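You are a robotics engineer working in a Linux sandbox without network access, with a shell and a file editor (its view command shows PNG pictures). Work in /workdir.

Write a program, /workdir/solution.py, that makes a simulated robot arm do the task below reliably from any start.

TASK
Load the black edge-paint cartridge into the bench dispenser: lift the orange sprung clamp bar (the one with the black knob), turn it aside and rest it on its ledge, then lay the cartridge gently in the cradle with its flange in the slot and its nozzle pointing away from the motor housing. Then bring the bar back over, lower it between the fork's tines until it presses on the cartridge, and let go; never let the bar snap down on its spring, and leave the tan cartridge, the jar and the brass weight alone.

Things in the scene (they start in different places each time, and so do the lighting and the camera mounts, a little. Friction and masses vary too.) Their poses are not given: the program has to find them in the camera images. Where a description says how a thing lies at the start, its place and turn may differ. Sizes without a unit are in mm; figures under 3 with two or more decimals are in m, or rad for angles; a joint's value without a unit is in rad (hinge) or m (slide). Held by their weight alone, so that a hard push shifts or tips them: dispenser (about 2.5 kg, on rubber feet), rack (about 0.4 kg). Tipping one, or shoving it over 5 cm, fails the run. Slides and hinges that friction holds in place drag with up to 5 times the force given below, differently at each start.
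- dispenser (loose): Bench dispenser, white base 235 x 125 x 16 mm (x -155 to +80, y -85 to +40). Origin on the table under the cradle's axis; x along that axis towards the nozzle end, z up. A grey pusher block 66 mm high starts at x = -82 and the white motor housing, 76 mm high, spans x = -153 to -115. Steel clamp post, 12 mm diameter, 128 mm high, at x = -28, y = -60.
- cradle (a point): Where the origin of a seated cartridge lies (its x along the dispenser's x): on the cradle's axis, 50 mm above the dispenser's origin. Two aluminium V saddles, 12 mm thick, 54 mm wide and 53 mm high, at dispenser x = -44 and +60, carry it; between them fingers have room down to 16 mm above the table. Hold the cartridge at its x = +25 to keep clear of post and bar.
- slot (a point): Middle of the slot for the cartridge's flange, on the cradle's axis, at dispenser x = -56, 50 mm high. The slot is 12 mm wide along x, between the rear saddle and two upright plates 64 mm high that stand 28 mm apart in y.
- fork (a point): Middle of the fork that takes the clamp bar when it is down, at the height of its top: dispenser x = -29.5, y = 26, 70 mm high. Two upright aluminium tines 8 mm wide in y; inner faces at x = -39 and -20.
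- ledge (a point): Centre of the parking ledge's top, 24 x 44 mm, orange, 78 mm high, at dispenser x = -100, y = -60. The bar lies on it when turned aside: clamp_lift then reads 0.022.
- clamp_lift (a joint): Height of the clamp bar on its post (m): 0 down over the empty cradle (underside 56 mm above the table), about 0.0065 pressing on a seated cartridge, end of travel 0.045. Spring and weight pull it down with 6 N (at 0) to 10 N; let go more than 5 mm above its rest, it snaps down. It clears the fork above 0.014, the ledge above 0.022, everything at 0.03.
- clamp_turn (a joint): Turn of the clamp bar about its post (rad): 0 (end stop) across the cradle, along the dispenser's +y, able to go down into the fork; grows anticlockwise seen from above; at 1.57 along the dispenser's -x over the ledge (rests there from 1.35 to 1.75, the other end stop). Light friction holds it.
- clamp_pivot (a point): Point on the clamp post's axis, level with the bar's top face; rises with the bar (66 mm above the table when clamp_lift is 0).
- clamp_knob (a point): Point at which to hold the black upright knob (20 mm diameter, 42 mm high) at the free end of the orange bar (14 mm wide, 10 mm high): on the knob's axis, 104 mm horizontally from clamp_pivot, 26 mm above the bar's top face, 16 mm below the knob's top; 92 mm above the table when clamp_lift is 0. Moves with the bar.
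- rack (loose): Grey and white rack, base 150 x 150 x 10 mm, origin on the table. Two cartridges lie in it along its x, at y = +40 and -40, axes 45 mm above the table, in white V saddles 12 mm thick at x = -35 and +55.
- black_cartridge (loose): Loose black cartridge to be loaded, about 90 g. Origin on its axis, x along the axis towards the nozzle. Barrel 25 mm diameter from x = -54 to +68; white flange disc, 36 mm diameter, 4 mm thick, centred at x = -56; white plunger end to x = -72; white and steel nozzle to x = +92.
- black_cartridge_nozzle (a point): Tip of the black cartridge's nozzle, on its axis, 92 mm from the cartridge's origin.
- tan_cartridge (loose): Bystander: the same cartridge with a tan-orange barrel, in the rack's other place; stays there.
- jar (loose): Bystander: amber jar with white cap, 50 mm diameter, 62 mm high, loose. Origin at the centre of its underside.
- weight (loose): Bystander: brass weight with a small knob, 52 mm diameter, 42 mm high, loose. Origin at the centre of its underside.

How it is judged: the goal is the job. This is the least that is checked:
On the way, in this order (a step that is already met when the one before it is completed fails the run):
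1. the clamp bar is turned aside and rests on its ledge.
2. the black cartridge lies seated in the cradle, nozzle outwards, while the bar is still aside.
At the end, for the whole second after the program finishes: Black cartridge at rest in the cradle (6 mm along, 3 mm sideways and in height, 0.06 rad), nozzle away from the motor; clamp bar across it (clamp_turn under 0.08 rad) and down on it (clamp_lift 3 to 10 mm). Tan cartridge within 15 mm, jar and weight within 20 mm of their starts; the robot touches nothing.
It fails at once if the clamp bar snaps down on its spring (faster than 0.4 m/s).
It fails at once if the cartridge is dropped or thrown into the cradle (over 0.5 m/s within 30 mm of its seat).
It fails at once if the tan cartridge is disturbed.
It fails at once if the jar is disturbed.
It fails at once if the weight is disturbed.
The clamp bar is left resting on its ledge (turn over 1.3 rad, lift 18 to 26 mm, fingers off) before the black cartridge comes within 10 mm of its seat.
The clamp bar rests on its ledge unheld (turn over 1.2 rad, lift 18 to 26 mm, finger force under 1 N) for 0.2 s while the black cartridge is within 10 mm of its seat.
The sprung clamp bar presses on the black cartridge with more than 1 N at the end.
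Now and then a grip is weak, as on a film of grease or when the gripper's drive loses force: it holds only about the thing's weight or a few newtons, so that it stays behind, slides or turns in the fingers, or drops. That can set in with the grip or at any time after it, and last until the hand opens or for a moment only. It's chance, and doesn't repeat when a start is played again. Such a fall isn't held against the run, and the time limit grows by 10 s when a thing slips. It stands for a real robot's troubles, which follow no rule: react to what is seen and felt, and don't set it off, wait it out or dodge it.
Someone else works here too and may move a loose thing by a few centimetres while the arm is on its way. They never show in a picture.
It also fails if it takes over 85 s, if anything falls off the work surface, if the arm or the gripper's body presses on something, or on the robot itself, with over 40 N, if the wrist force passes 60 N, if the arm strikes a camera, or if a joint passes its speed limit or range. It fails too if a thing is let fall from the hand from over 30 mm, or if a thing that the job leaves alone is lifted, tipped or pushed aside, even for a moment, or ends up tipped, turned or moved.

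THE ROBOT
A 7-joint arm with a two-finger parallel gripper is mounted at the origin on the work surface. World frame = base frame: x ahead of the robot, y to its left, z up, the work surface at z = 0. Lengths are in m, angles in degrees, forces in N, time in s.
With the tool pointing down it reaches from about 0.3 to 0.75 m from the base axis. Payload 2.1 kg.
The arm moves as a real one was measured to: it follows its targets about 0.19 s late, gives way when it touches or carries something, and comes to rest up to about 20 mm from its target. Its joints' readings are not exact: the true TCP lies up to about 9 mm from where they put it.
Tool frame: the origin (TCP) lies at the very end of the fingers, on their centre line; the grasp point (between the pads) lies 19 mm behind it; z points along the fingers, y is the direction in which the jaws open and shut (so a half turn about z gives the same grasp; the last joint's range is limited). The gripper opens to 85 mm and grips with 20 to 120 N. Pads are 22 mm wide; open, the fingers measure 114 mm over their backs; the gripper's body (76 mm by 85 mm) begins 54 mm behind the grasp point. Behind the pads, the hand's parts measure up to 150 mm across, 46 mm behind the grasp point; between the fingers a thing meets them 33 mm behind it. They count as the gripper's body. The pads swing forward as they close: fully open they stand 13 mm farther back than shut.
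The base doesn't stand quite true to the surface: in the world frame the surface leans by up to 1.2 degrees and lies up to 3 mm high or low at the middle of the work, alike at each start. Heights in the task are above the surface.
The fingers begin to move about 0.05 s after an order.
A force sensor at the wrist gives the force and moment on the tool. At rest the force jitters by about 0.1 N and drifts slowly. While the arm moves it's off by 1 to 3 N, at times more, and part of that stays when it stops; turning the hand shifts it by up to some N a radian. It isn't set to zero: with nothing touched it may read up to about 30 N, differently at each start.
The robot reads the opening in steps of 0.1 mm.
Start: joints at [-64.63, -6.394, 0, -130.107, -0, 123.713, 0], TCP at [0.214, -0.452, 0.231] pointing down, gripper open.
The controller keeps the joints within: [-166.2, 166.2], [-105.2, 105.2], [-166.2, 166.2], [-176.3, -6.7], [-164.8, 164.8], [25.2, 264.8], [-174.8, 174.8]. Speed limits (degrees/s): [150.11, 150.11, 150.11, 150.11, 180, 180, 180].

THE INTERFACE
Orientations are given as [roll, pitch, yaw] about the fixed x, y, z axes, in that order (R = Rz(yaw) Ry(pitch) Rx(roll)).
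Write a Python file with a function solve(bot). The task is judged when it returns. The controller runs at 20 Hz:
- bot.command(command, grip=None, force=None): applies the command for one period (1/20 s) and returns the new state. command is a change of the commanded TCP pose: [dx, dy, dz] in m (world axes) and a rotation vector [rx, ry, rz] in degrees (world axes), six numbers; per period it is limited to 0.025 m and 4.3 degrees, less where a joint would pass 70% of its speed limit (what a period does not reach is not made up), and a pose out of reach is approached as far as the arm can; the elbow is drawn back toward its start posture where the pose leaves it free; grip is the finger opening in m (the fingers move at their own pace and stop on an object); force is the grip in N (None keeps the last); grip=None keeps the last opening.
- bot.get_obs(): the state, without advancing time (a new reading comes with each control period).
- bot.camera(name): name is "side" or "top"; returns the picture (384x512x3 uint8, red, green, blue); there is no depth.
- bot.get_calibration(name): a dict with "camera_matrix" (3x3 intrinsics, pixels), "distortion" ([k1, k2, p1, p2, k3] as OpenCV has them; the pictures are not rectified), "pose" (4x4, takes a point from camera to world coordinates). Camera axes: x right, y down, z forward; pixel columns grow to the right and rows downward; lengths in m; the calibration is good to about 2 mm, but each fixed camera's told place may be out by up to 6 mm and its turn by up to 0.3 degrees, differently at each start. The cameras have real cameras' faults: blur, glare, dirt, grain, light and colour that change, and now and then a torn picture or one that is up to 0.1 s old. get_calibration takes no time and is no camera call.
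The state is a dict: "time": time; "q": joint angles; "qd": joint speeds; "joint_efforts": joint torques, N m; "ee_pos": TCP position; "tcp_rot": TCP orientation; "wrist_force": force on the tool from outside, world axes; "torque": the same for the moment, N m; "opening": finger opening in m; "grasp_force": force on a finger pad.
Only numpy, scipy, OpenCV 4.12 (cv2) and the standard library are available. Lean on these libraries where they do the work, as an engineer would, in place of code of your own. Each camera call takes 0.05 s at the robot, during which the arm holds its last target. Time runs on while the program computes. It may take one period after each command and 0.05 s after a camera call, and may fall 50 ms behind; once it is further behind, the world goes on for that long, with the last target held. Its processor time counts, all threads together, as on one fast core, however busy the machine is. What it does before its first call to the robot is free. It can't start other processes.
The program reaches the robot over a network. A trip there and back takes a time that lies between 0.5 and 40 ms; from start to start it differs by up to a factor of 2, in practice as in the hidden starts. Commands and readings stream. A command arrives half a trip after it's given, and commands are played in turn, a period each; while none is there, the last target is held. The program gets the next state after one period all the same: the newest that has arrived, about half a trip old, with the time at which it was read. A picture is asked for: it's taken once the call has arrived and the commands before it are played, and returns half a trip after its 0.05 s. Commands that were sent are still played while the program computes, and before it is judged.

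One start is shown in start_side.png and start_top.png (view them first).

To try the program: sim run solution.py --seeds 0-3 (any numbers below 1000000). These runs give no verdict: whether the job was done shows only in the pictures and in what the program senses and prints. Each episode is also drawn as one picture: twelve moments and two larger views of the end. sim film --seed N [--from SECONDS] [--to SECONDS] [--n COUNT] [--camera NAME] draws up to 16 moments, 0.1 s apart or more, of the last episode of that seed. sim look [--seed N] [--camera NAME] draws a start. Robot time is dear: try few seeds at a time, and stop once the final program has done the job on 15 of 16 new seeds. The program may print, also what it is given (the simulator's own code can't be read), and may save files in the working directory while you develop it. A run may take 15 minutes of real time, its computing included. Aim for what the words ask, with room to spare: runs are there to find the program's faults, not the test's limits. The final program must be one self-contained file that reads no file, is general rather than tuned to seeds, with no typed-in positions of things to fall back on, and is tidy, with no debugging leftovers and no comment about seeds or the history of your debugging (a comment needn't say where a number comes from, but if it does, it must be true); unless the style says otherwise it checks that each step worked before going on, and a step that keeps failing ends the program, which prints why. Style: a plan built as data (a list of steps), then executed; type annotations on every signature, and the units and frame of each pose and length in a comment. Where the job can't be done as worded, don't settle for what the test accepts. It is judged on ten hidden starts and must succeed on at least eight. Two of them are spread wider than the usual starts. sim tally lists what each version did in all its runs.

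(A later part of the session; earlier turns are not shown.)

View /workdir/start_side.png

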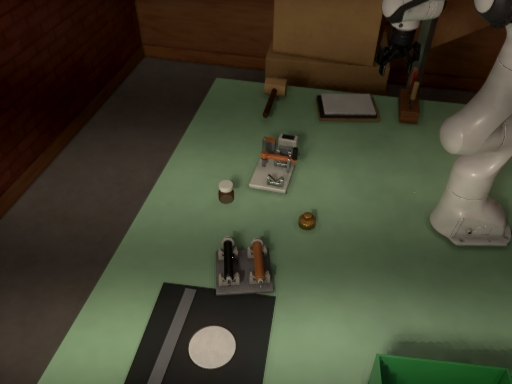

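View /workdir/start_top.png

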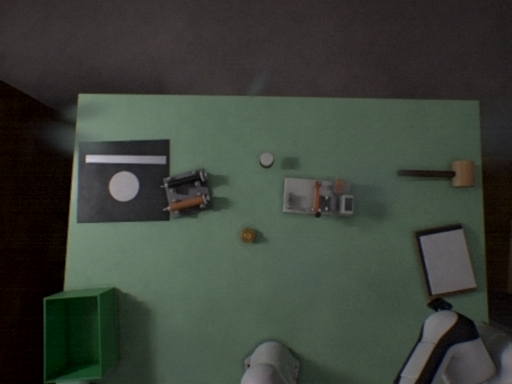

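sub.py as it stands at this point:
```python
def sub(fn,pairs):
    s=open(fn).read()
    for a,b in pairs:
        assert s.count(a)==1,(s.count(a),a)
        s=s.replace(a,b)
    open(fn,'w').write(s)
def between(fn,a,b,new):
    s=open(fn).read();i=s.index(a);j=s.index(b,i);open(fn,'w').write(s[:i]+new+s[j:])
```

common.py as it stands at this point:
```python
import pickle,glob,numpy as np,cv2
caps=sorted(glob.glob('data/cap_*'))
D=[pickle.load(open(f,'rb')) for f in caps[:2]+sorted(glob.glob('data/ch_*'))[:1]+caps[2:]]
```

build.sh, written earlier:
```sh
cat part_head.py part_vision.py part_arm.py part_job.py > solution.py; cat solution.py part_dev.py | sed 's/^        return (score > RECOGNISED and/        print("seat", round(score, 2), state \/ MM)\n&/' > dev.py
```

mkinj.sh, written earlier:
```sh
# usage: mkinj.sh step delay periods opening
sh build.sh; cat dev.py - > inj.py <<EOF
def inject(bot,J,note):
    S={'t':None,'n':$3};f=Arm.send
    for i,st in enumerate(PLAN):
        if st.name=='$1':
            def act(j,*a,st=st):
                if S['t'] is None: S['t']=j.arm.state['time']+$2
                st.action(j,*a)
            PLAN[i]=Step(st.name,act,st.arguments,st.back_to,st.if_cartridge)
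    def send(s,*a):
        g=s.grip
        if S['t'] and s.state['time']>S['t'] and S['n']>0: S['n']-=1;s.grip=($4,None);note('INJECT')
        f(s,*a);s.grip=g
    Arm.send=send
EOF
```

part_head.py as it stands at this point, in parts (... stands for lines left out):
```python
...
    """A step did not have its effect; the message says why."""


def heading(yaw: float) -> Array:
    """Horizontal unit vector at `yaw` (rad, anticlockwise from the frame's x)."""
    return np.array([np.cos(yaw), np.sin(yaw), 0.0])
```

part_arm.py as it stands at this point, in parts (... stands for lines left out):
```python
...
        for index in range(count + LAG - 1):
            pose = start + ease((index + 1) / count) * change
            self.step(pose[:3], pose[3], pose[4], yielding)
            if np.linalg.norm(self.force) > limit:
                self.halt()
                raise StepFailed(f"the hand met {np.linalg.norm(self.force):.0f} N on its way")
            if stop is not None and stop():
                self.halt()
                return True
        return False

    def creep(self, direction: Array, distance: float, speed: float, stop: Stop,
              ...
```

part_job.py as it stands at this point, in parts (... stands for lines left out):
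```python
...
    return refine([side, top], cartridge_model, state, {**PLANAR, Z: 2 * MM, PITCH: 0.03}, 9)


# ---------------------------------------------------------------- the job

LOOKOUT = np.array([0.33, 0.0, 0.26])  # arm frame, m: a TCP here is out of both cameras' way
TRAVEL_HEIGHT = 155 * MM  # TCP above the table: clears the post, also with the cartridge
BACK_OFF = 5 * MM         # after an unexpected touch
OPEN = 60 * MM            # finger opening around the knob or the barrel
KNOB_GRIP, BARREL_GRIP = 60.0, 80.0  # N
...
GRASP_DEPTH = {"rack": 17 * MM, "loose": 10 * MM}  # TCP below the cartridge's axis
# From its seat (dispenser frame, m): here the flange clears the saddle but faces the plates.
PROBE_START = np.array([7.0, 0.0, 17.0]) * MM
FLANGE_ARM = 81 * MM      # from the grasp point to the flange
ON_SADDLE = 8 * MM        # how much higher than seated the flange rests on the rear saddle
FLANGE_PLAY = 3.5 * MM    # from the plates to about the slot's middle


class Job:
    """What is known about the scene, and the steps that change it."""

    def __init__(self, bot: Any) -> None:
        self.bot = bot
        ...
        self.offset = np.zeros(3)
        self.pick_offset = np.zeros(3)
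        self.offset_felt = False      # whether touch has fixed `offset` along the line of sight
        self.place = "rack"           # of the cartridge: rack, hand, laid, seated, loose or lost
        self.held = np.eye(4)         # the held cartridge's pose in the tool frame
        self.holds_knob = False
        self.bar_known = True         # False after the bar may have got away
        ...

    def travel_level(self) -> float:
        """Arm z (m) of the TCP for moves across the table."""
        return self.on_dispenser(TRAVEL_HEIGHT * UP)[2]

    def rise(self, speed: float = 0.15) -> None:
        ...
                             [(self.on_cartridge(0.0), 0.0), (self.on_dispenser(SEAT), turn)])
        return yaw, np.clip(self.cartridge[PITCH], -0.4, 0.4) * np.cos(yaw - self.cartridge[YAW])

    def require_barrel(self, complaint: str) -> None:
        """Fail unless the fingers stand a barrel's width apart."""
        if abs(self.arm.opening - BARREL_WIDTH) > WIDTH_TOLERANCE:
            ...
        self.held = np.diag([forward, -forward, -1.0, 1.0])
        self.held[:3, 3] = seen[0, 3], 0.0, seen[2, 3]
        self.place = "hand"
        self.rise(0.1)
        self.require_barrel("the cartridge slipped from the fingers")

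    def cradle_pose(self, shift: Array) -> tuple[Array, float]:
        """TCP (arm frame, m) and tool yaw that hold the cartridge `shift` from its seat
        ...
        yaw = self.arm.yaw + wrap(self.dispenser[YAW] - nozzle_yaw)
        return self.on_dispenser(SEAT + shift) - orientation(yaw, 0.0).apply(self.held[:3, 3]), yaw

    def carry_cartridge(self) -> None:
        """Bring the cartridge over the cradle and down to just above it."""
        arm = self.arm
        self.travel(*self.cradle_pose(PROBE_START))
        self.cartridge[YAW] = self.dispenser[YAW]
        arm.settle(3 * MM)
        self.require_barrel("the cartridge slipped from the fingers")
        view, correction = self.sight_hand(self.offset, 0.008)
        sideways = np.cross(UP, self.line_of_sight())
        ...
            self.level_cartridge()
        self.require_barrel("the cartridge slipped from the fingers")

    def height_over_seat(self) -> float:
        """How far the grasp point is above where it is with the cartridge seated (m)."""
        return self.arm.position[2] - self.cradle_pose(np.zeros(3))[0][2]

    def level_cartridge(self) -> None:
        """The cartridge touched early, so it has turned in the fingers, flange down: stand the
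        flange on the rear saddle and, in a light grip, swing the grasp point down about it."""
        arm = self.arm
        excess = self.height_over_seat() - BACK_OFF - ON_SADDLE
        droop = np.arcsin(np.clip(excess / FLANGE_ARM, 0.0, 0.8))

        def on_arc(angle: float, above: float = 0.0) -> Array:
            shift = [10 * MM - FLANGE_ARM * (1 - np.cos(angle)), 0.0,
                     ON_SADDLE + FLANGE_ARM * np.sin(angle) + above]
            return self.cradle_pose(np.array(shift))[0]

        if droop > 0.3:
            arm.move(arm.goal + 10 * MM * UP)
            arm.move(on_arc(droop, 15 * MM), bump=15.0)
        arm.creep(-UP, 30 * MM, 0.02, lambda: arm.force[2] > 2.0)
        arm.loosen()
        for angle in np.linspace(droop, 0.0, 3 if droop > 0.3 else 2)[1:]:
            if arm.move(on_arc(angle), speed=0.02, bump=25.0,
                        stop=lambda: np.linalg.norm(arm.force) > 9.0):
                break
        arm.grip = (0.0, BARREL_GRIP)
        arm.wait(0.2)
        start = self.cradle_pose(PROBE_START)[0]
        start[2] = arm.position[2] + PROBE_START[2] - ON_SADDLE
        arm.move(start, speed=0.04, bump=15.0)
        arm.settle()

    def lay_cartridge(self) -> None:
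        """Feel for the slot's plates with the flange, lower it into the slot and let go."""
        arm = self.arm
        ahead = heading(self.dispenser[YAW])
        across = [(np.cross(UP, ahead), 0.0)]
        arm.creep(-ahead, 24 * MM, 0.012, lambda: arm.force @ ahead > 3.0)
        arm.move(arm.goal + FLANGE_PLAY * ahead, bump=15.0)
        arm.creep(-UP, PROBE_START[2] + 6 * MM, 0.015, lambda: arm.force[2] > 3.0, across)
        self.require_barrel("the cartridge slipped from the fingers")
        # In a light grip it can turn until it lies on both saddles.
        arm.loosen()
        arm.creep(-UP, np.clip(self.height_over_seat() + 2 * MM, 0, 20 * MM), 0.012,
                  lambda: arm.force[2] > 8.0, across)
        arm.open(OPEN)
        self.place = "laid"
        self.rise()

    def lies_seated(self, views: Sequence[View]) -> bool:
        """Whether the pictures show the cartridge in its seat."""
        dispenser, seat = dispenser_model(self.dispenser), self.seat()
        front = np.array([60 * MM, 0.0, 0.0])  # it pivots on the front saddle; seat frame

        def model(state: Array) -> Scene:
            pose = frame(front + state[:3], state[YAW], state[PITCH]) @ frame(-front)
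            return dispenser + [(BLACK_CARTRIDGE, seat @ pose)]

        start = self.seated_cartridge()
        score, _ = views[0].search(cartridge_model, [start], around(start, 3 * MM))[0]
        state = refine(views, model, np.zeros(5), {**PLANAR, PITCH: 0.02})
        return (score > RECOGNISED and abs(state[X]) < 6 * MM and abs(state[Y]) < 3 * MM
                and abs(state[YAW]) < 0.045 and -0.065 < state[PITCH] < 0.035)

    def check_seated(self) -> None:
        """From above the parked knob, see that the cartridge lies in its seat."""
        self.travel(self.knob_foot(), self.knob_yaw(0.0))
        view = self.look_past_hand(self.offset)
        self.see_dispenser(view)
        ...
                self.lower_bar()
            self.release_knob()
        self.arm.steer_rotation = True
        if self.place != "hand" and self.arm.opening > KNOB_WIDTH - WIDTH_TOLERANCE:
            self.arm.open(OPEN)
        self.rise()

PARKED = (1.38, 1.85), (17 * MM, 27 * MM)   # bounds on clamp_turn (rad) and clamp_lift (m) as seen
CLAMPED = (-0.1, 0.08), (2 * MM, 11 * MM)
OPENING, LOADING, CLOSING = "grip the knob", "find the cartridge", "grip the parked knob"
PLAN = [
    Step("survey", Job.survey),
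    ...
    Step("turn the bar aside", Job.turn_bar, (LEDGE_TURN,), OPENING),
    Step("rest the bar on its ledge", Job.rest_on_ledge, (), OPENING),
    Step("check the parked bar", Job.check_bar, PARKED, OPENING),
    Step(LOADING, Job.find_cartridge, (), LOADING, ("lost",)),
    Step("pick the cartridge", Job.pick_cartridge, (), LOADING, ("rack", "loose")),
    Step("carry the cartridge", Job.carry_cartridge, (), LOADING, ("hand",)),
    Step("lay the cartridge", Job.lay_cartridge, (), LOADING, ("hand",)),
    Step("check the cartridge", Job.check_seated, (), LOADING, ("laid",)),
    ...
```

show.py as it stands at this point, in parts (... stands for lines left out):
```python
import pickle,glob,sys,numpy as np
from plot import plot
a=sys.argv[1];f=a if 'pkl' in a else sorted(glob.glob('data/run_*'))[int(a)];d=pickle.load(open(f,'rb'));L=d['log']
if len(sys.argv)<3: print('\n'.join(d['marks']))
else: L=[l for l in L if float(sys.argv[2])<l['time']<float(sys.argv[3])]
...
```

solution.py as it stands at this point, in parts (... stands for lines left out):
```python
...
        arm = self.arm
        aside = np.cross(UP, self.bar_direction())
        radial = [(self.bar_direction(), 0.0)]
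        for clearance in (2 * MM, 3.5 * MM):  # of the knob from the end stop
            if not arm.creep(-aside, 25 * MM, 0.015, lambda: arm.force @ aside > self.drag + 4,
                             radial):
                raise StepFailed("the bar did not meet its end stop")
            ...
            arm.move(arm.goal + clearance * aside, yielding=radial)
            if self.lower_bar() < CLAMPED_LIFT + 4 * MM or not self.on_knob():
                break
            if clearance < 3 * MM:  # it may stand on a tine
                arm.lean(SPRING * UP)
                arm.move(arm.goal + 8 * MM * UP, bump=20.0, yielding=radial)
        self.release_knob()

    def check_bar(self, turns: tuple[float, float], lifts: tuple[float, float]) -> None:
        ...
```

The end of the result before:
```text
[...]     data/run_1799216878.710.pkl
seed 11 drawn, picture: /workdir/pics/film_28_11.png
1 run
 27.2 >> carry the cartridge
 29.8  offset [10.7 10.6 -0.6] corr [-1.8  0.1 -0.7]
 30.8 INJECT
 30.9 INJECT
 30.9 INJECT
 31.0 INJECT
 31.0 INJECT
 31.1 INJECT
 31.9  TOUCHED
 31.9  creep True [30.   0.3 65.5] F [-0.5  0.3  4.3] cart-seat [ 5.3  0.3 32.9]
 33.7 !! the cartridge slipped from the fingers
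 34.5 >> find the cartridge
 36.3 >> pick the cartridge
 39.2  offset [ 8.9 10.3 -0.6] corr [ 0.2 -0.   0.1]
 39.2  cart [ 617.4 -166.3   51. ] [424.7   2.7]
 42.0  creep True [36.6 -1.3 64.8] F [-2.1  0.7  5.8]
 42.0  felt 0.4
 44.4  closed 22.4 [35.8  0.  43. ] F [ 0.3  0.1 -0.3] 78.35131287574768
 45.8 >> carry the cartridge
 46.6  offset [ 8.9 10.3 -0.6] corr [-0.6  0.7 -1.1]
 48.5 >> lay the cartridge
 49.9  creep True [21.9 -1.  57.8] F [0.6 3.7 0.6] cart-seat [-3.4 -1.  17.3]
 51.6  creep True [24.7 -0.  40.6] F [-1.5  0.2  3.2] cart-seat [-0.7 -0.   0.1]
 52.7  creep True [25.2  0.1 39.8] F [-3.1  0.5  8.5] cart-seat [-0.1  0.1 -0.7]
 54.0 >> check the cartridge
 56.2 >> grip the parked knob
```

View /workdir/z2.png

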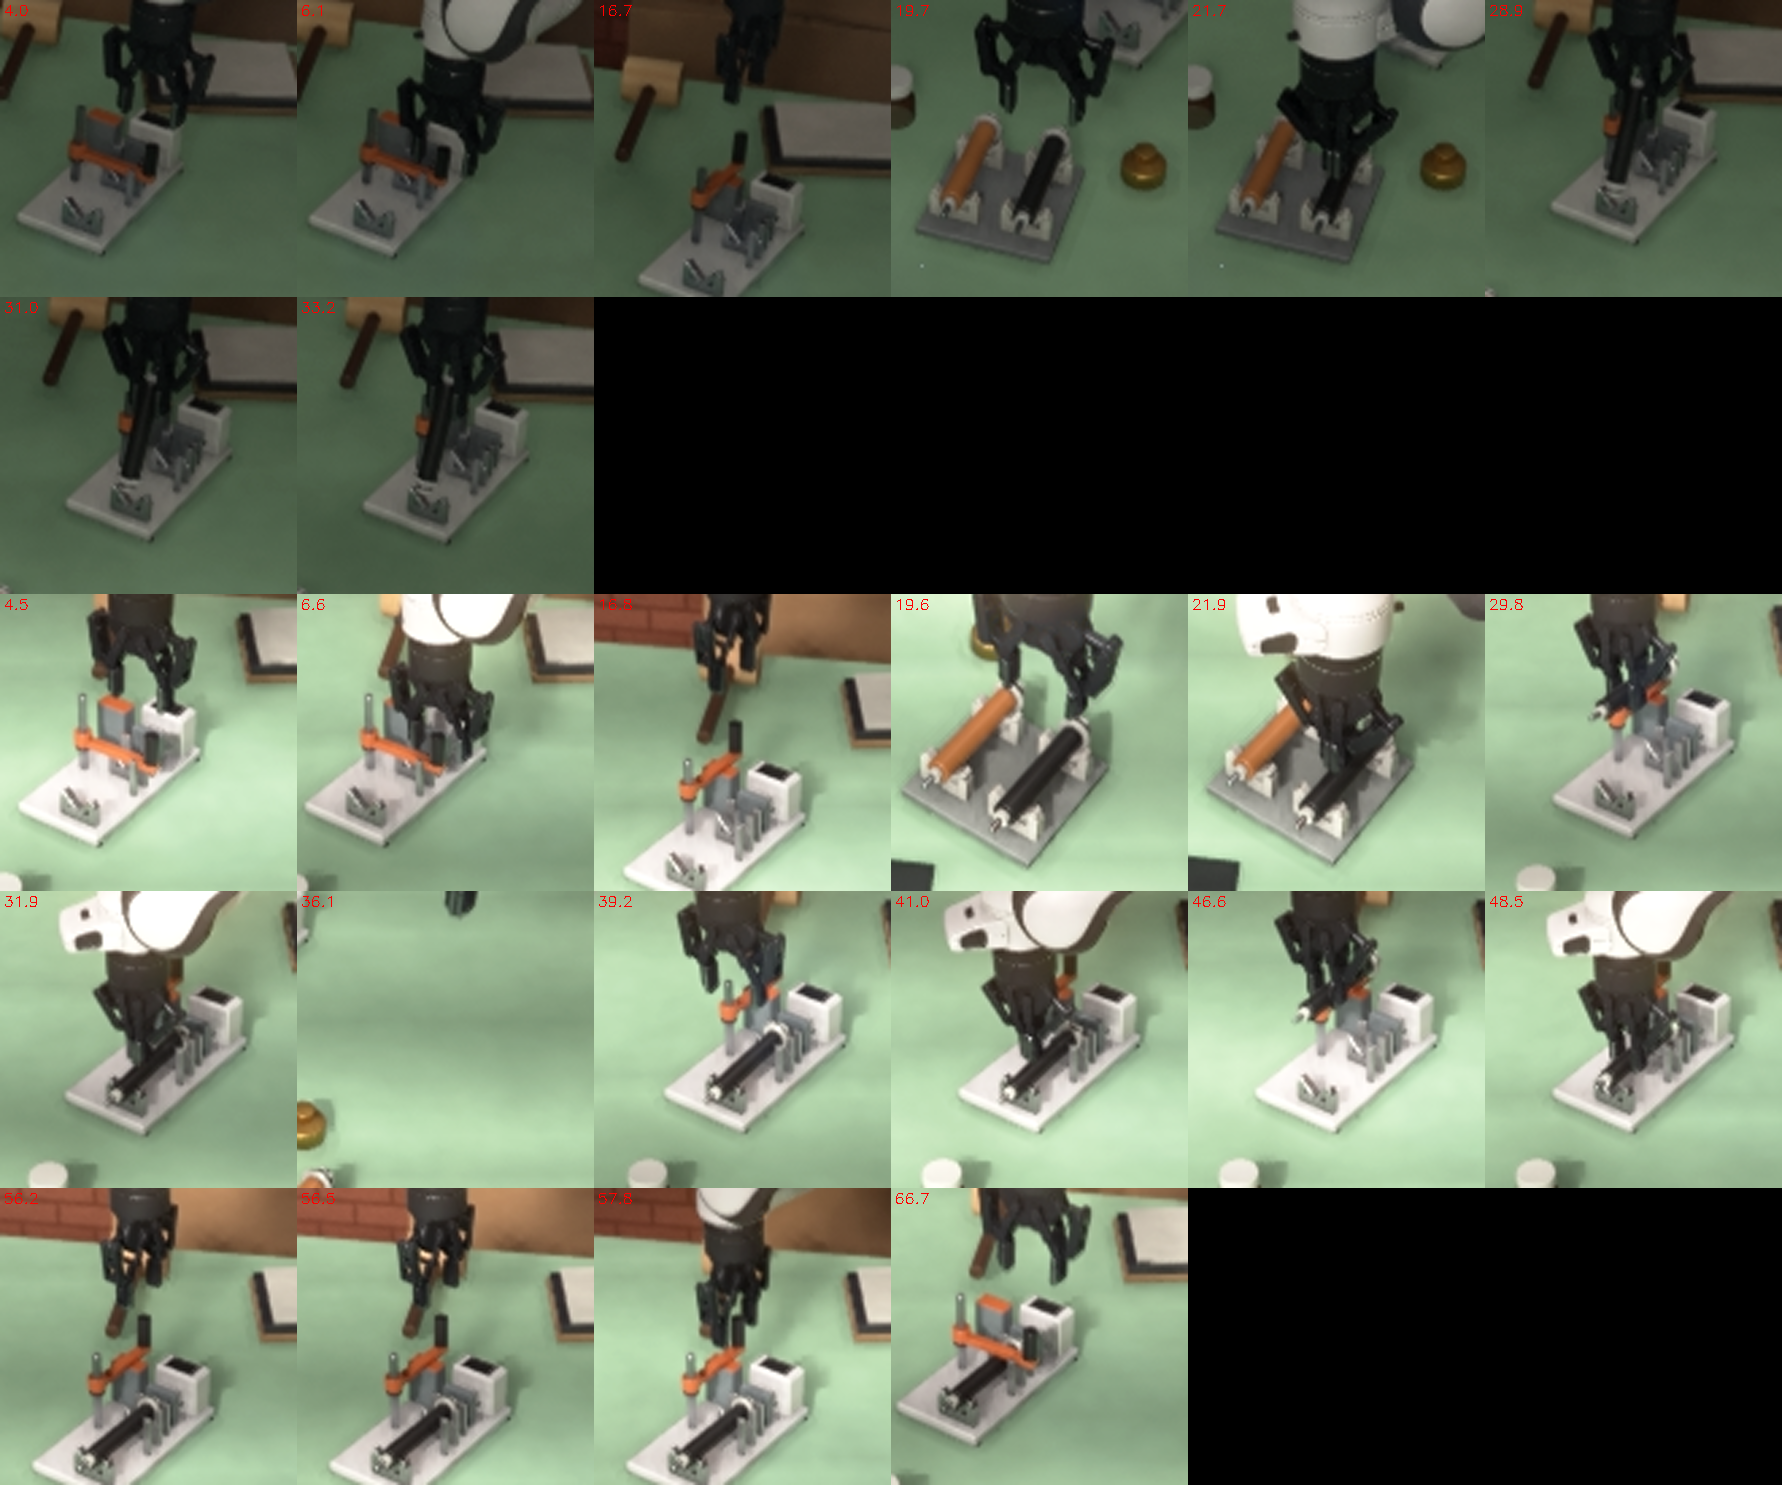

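```bash
cd /workdir; python3 - <<'E'
from sub import *
sub('part_head.py',[("def heading(",'''class Bumped(StepFailed):
    """A motion that should have been free met resistance."""


def heading(''')])
sub('part_arm.py',[("""            if stop is not None and stop():
                self.halt()
                return True
""",""),("            if np.linalg.norm(self.force) > limit:","""            if stop is not None and stop():
                self.halt()
                return True
            if np.linalg.norm(self.force) > limit:"""),('raise StepFailed(f"the hand met','raise Bumped(f"the hand met')])
between('part_job.py',"    def carry_cartridge(","    def lay_cartridge",'''    def height_over_seat(self) -> float:
        """How far the grasp point is above where it is with the cartridge seated (m)."""
        return self.arm.position[2] - self.cradle_pose(np.zeros(3))[0][2]

    def carry_cartridge(self) -> None:
        """Bring the cartridge over the cradle and down to just above it.

        If it touches on the way, it has turned in the fingers, flange down.
        """
        try:
            self.travel(*self.cradle_pose(PROBE_START))
        except Bumped:
            self.place = "hanging"
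            raise
        self.cartridge[YAW] = self.dispenser[YAW]
        self.arm.settle(3 * MM)
        self.require_barrel()
        view, correction = self.sight_hand(self.offset, 0.008)
        sideways = np.cross(UP, self.line_of_sight())
        self.offset = self.offset + sideways * (correction @ sideways) / (sideways @ sideways)
        self.see_dispenser(view)
        touched = self.descend(view, dispenser_model(self.dispenser), self.offset,
                               *self.cradle_pose(PROBE_START))
        self.require_barrel()
        if touched and self.height_over_seat() - BACK_OFF > STEEP:
            self.place = "hanging"
            raise StepFailed("the cartridge hangs steeply in the fingers")
        if touched:
            self.level_cartridge()

    def level_cartridge(self) -> None:
        """Press the drooping cartridge level, in a light grip, its flange on the rear saddle."""
        arm = self.arm
        arm.creep(-UP, 15 * MM, 0.02, lambda: arm.force[2] > 2.0)
        arm.loosen()
        arm.creep(-UP, max(self.height_over_seat() - ON_SADDLE, 0.0), 0.018,
                  lambda: arm.force[2] > 8.0)
        arm.grip = (0.0, BARREL_GRIP)
        arm.move(arm.goal + (PROBE_START[2] - ON_SADDLE) * UP, speed=0.02, bump=20.0)
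        arm.settle()
        self.require_barrel()

    def put_down(self) -> None:
        """Stand the hanging cartridge on a free patch of the table, swing it flat and let go."""
        arm = self.arm
        table = self.on_dispenser(np.zeros(3))[2]
        ahead = heading(arm.yaw) * self.held[0, 0]
        patch = free_patch(self.first_views["top"], self.dispenser[Z], arm.position) - self.offset
        above = patch - 50 * MM * ahead + CARRY_HEIGHT * UP
        arm.move(above, bump=15.0)
        arm.tare()
        arm.creep(-UP, above[2] - table - 25 * MM, 0.05, lambda: arm.force[2] > 2.5)
        arm.loosen()
        # Drawing the hand along while it presses down turns the cartridge about its lower end.
        height = arm.position[2] - table
        arm.creep(ahead, height, 0.035, lambda: arm.position[2] < table + 25 * MM, [(UP, 6.0)])
        arm.halt([UP], keep_force=True)
        arm.creep(-UP, height, 0.035, lambda: arm.position[2] < table + 25 * MM or arm.force[2] > 15)
        arm.creep(-UP, 25 * MM, 0.015, lambda: arm.force[2] > 8.0)
        if arm.position[2] > table + 30 * MM:
            arm.grip = (0.0, BARREL_GRIP)
            raise StepFailed("the cartridge does not come down flat")
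        arm.open(OPEN)
        self.place, self.cartridge[YAW] = "lost", np.arctan2(ahead[1], ahead[0])
        self.rise()

''')
sub('part_job.py',[
("FLANGE_ARM = 81 * MM      # from the grasp point to the flange\n","STEEP = 36 * MM           # a cartridge that touches higher above its seat cannot be levelled there\n"),
("TRAVEL_HEIGHT = 155 * MM  # TCP above the table: clears the post, also with the cartridge\n","TRAVEL_HEIGHT = 155 * MM  # TCP above the table: clears the post and the parked knob\nCARRY_HEIGHT = 185 * MM   # the same with the cartridge: clears the jar even if that hangs down\n"),
("        return self.on_dispenser(TRAVEL_HEIGHT * UP)[2]","        return self.on_dispenser((CARRY_HEIGHT if self.place in HELD else TRAVEL_HEIGHT) * UP)[2]"),
("\n\nclass Job:","HELD = (\"hand\", \"hanging\")  # places of the cartridge in which the fingers hold it\n\n\nclass Job:"),
("""        self.place = "rack"           # of the cartridge: rack, hand, laid, seated, loose or lost
""","""        # Of the cartridge: rack, hand, hanging, laid (not yet checked), seated, loose or lost.
        self.place = "rack"
"""),
("if self.place != \"hand\" and self.arm","if self.place not in HELD and self.arm"),
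("def require_barrel(self, complaint: str) ->","def require_barrel(self, complaint: str = \"the cartridge slipped from the fingers\") ->"),
("        self.rise(0.1)\n        self.require_barrel(\"the cartridge slipped from the fingers\")","        self.rise(0.11)\n        self.require_barrel()"),
("across)\n        self.require_barrel(\"the cartridge slipped from the fingers\")","across)\n        self.require_barrel()"),
('OPENING, LOADING, CLOSING = "grip the knob", "find the cartridge", "grip the parked knob"','OPENING, LOADING, CLOSING = "grip the knob", "put the cartridge down", "grip the parked knob"'),
('    Step(LOADING, Job.find_cartridge, (), LOADING, ("lost",)),\n','    Step(LOADING, Job.put_down, (), LOADING, ("hanging",)),\n    Step("find the cartridge", Job.find_cartridge, (), LOADING, ("lost",)),\n'),
("\n\n# ---------------------------------------------------------------- the job",'''

def free_patch(top: View, table: float, near: Array) -> Array:
    """A point of bare table in easy reach, preferably close to `near` (world frame, m).

    `table` is the table's world z (m).
    """
    features = contrast(top.image, 1)
    edges = np.abs(soften(features, 1.0) - soften(features, 4.0)).max(2)
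    bare = (edges < 0.06 * np.median(top.image)).astype(np.uint8)
    room = cv2.distanceTransform(bare, cv2.DIST_L2, 5) * top.pose[2, 3] / top.matrix[0, 0]  # m
    points = np.array([radius * heading(bearing) + table * UP
                       for radius in np.arange(0.38, 0.66, 0.02)
                       for bearing in np.arange(-0.8, 0.8, 0.04)])
    columns, rows = np.rint(top.project(points)).astype(int).T
    merit = np.minimum(room[rows, columns], 0.15) - 0.05 * np.linalg.norm(points - near, axis=1)
    return points[np.argmax(merit)]


# ---------------------------------------------------------------- the job'''),
])
E
sh build.sh; python3 - <<'E'
from common import *
from solution import *
I=[]
for d in D[:12]:
    v=View(d['top_cal'],d['top'][:3]);p=free_patch(v,0,np.array([.55,-.1,.1]));u=v.project(p[None])[0].astype(int);im=(v.image[...,::-1]*150/np.median(v.image[100:300,100:400])).clip(0,255).astype(np.uint8).copy();cv2.circle(im,u.tolist(),31,(0,0,255));I.append(im[80:330,70:450])
cv2.imwrite('z1.png',np.vstack([np.hstack(I[i:i+4]) for i in (0,4,8)]))
E
sh mkinj.sh "carry the cartridge" 0.2 14 0.02495; sim run inj.py --seeds 10; python3 show.py -1 0 99;  python3 - <<'E'
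import pickle,glob
m=pickle.load(open(sorted(glob.glob('data/run_*'))[-1],'rb'))['marks'];print('\n'.join(x for x in m if float(x.split()[0])>26 and 'INJ' not in x))
E
```

View /workdir/z1.png

```text
seed 10: ran (83.31 s, 3.17 s of it while the program computed)
  peaks (forces smoothed over 0.04 s; joint_speed as a share of its limit): {'wrist_N': 14.89, 'joint_speed': 0.59}
  printed:
    31.0 s: 'carry the cartridge' failed: the cartridge hangs steeply in the fingers
    seat 0.71 [ -3.9  -1.9   0.    5.7 -13.6]
    Done at 81.6 s: the cartridge is seated and the bar is on it (seen at 0.03 rad, felt at 6.2 mm).
    data/run_1799217060.887.pkl
seed 10 drawn, picture: /workdir/pics/film_29_10.png
1 run
 27.5 >> carry the cartridge
 29.2  offset [ 5.8  8.9 -9.1] corr [-2.2 -1.   1.3]
 31.0  TOUCHED
 31.0 !! the cartridge hangs steeply in the fingers
 31.7 >> put the cartridge down
 35.4  creep True [304.2 310.7  93.2] F [-7.2 -6.9 32.2]
 38.5  creep False [401.3 312.3  94.1] F [-0.2 -1.5  6. ]
 40.7  creep True [402.5 312.8  23.7] F [-0.1  0.1  1.7]
 42.5  creep True [401.5 311.7   0.9] F [-3.  -3.5 15.2]
 44.0 >> find the cartridge
 45.7 >> pick the cartridge
 50.0  offset [ 3.6  8.7 -9.1] corr [-4.5 -2.1  2.3]
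 50.0  cart [343.5 298.4   2.7] [249.2   2.5]
 53.1  creep True [421.6 307.9  27.5] F [-1.1 -1.4  6.6]
 53.1  felt 3.1
 55.6  closed 22.6 [426.4 309.7   5.7] F [ 0.   0.  -0.7] 75.85785269737244
 57.4 >> carry the cartridge
 61.4  offset [ 3.6  8.7 -9.1] corr [ 1.3 -0.   0.3]
 63.7 >> lay the cartridge
 64.7  creep True [24.6  0.5 57. ] F [0.3 3.1 0.8] cart-seat [ 0.6  0.5 16.6]
 66.4  creep True [28.  -0.6 43. ] F [-1.1  0.9  3.3] cart-seat [ 4.  -0.6  2.6]
 67.6  creep False [28.5 -0.5 38.3] F [-1.1  0.4  5.4] cart-seat [ 4.5 -0.5 -2.1]
 68.9 >> check the cartridge
 71.0 >> grip the parked knob
 73.6  closed 18.3 [-132.4  -60.2  100. ] F [-0.1  0.5 -0.5] 58.77400875091553
 73.6  offset [ 5.   9.2 -9.1] drag 0.0
 73.6 >> lift the parked bar
 74.3 >> turn the bar back
 77.1  offset [ 5.1  9.1 -9.1] drag 0.7
 77.1 >> lower the bar into the fork
 77.9  creep True [-30.2  43.8 113.6] F [-1.2 -4.9 -9. ]
 79.8  creep True [-31.9  43.9  84.2] F [-3.9  0.7  0.5]
 79.8  lowered 6.2
 81.4 >> check the clamp
 81.6  bar [ 485.6 -225.1  -12.8] 70.1 turn 0.031 lift 5.2
```

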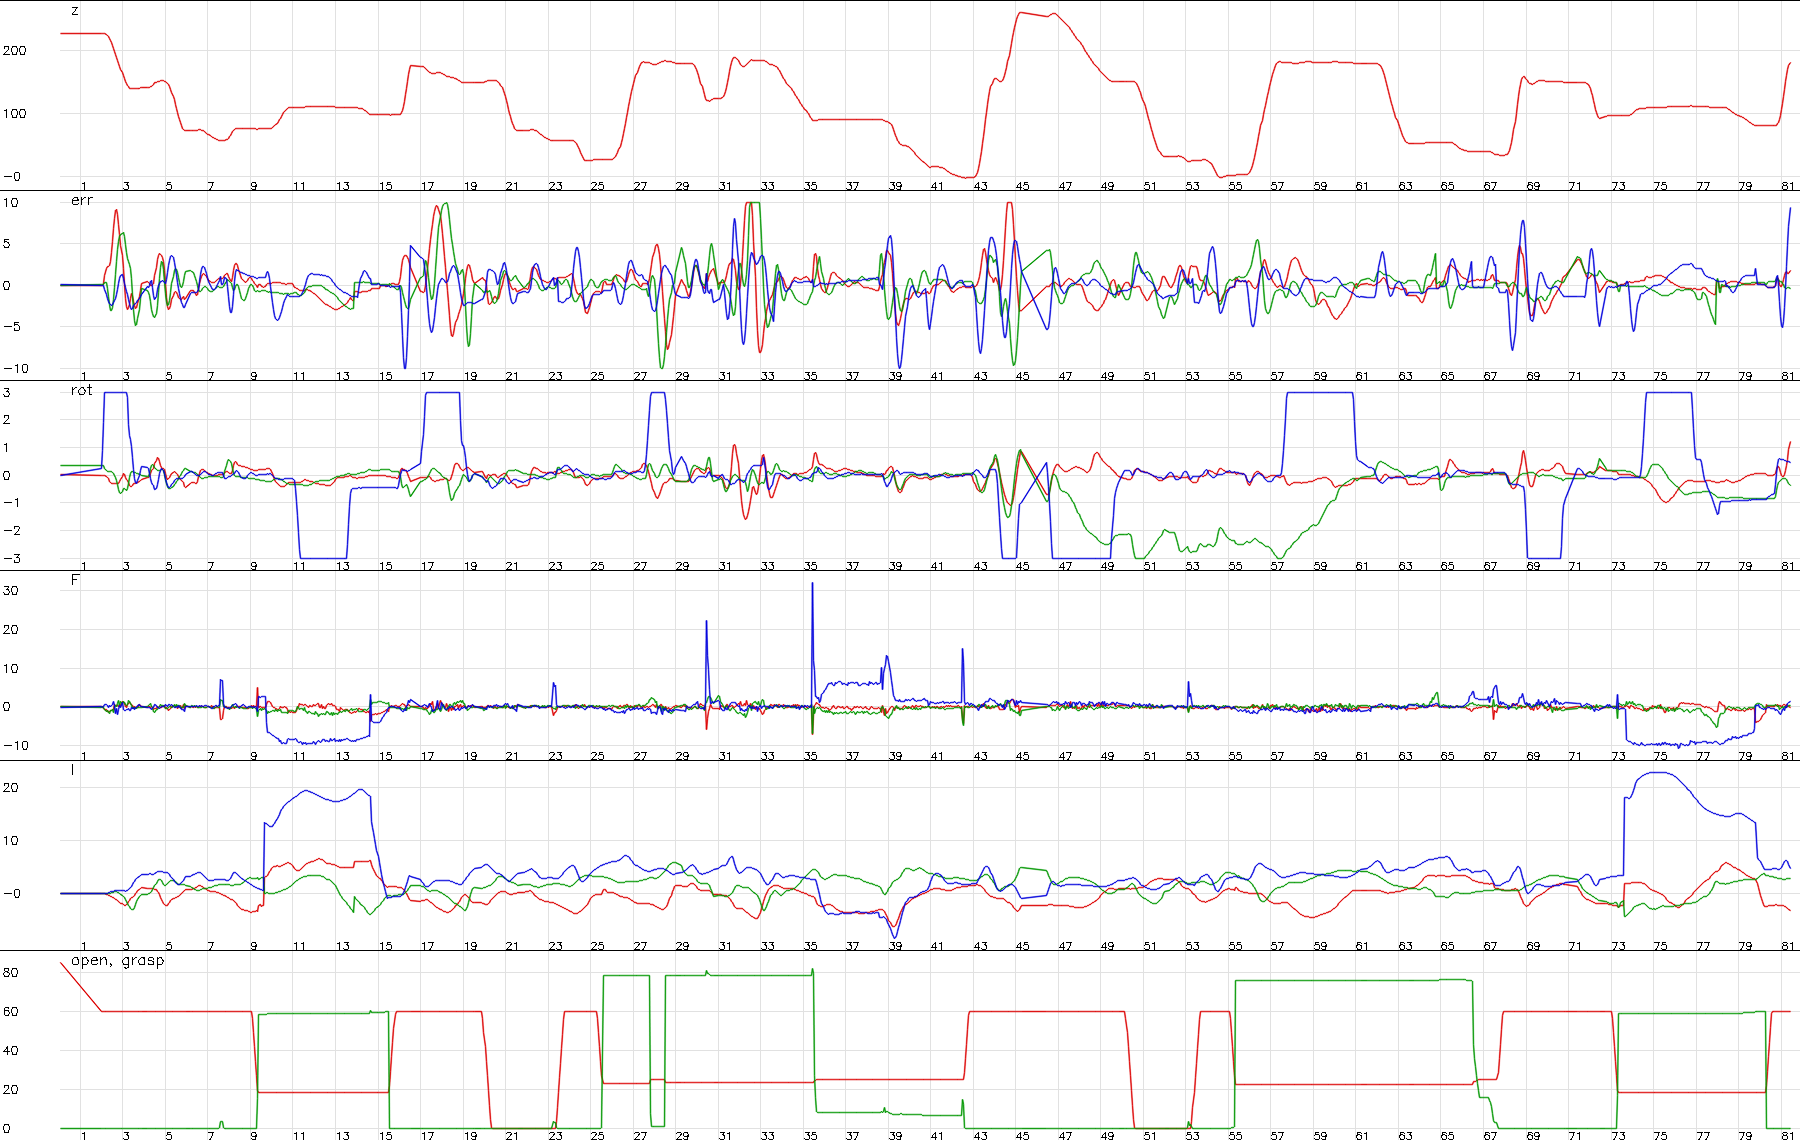

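```bash
cd /workdir; python3 - <<'E'
from sub import *
between('part_job.py',"        # Drawing the hand along","        if arm.position[2] > table + 30","""        # Going down at a slant turns the cartridge about its lower end.
        slant = 0.6 * ahead - 0.8 * UP
        arm.creep(slant, max(arm.position[2] - table - 22 * MM, 0.0) / 0.8, 0.05,
                  lambda: arm.force[2] > 20.0)
        arm.creep(-UP, 25 * MM, 0.018, lambda: arm.force[2] > 4.0)
""")
sub('part_job.py',[("arm.creep(-UP, above[2] - table - 25 * MM, 0.05,","arm.creep(-UP, above[2] - table - 25 * MM, 0.04,"),
("above = patch - 50 * MM * ahead + CARRY_HEIGHT * UP","above = patch + CARRY_HEIGHT * UP"),
("            arm.grip = (0.0, BARREL_GRIP)\n            raise","            arm.grip = (0.0, BARREL_GRIP)\n            arm.wait(0.2)\n            raise"),
("        arm = self.arm\n        table =","        arm = self.arm\n        self.require_barrel()\n        table ="),
("STEEP = 36 * MM           # a cartridge that touches higher above its seat cannot be levelled there","STEEP = 36 * MM           # a cartridge that touches higher above its seat is regrasped"),
("""        for clearance in (2 * MM, 3.5 * MM):  # of the knob from the end stop
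""","""        for attempt, clearance in enumerate((2 * MM, 3.5 * MM)):  # of the knob from the end stop
            if attempt:  # the bar stands on a tine
                arm.lean(SPRING * UP)
                arm.move(arm.goal + 8 * MM * UP, bump=20.0, yielding=radial)
"""),
("""            if clearance < 3 * MM:  # it may stand on a tine
                arm.lean(SPRING * UP)
                arm.move(arm.goal + 8 * MM * UP, bump=20.0, yielding=radial)
""",""),
])
E
sh build.sh; awk 'length>100{print FNR": "length}' solution.py; python3 -m pyflakes solution.py 2>&1|head -3; python3 - <<'E'
from common import *
from solution import *
I=[]
for d in D[:12]:
    v=View(d['top_cal'],d['top'][:3]);p=free_patch(v,0,np.array([.55,-.1,.1]));u=v.project(p[None])[0].astype(int);im=(v.image[...,::-1]*150/np.median(v.image[100:300,100:400])).clip(0,255).astype(np.uint8).copy();cv2.circle(im,u.tolist(),31,(0,0,255));I.append(im[80:330,70:450])
cv2.imwrite('z2.png',np.vstack([np.hstack(I[i:i+4]) for i in (0,4,8)]))
E
sh mkinj.sh "carry the cartridge" 0.2 8 0.02495; sim run inj.py --seeds 6;  python3 show.py -1 | grep -v INJ| sed -n '/carry the/,/grip the parked/p'
```

View /workdir/z2.png

```text
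seed 6: ran (78.02 s, 3.34 s of it while the program computed)
  peaks (forces smoothed over 0.04 s; joint_speed as a share of its limit): {'wrist_N': 20.15, 'joint_speed': 0.5}
  printed:
    31.1 s: 'carry the cartridge' failed: the cartridge hangs steeply in the fingers
    seat 0.77 [ -0.7  -1.2   0.   -5.  -19.7]
    Done at 76.3 s: the cartridge is seated and the bar is on it (seen at 0.04 rad, felt at 5.9 mm).
    data/run_1799217184.091.pkl
seed 6 drawn, picture: /workdir/pics/film_30_6.png
1 run
 27.0 >> carry the cartridge
 29.1  offset [ 1.3  3.9 -4.2] corr [-3.2  0.6 -1.6]
 31.1  TOUCHED
 31.1 !! the cartridge hangs steeply in the fingers
 31.9 >> put the cartridge down
 36.1  creep True [219.7 255.4  88.4] F [-0.6 -0.8  9.1]
 38.1  creep False [269.9 258.6  19.6] F [-0.4  0.4  0.7]
 39.3  creep True [271.9 257.6   3.5] F [-2.2 -0.7 10.2]
 40.9 >> find the cartridge
 42.7 >> pick the cartridge
 45.8  offset [-1.7  3.5 -4.2] corr [-2.5 -0.2  0.3]
 45.8  cart [311.3 259.7   9.2] [78.6  2.5]
 49.1  creep True [280.9 254.6  25.9] F [-1.  -1.6  6.4]
 49.1  felt -0.4
 51.5  closed 22.4 [279.5 253.5   4.2] F [-0.3  0.  -1.2] 77.65757918357849
 53.4 >> carry the cartridge
 55.8  offset [-1.7  3.5 -4.2] corr [ 0.3  0.8 -1.1]
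 58.1 >> lay the cartridge
 59.4  creep True [23.9 -0.9 57.8] F [ 1.   2.9 -0.3] cart-seat [-1.9 -0.9 17.3]
 61.0  creep True [27.1  0.  42.9] F [-1.4 -0.5  3.2] cart-seat [1.3 0.  2.4]
 62.2  creep True [27.4 -0.1 41.3] F [-4.6 -0.8 11. ] cart-seat [ 1.6 -0.1  0.8]
 63.5 >> check the cartridge
 65.8 >> grip the parked knob
```

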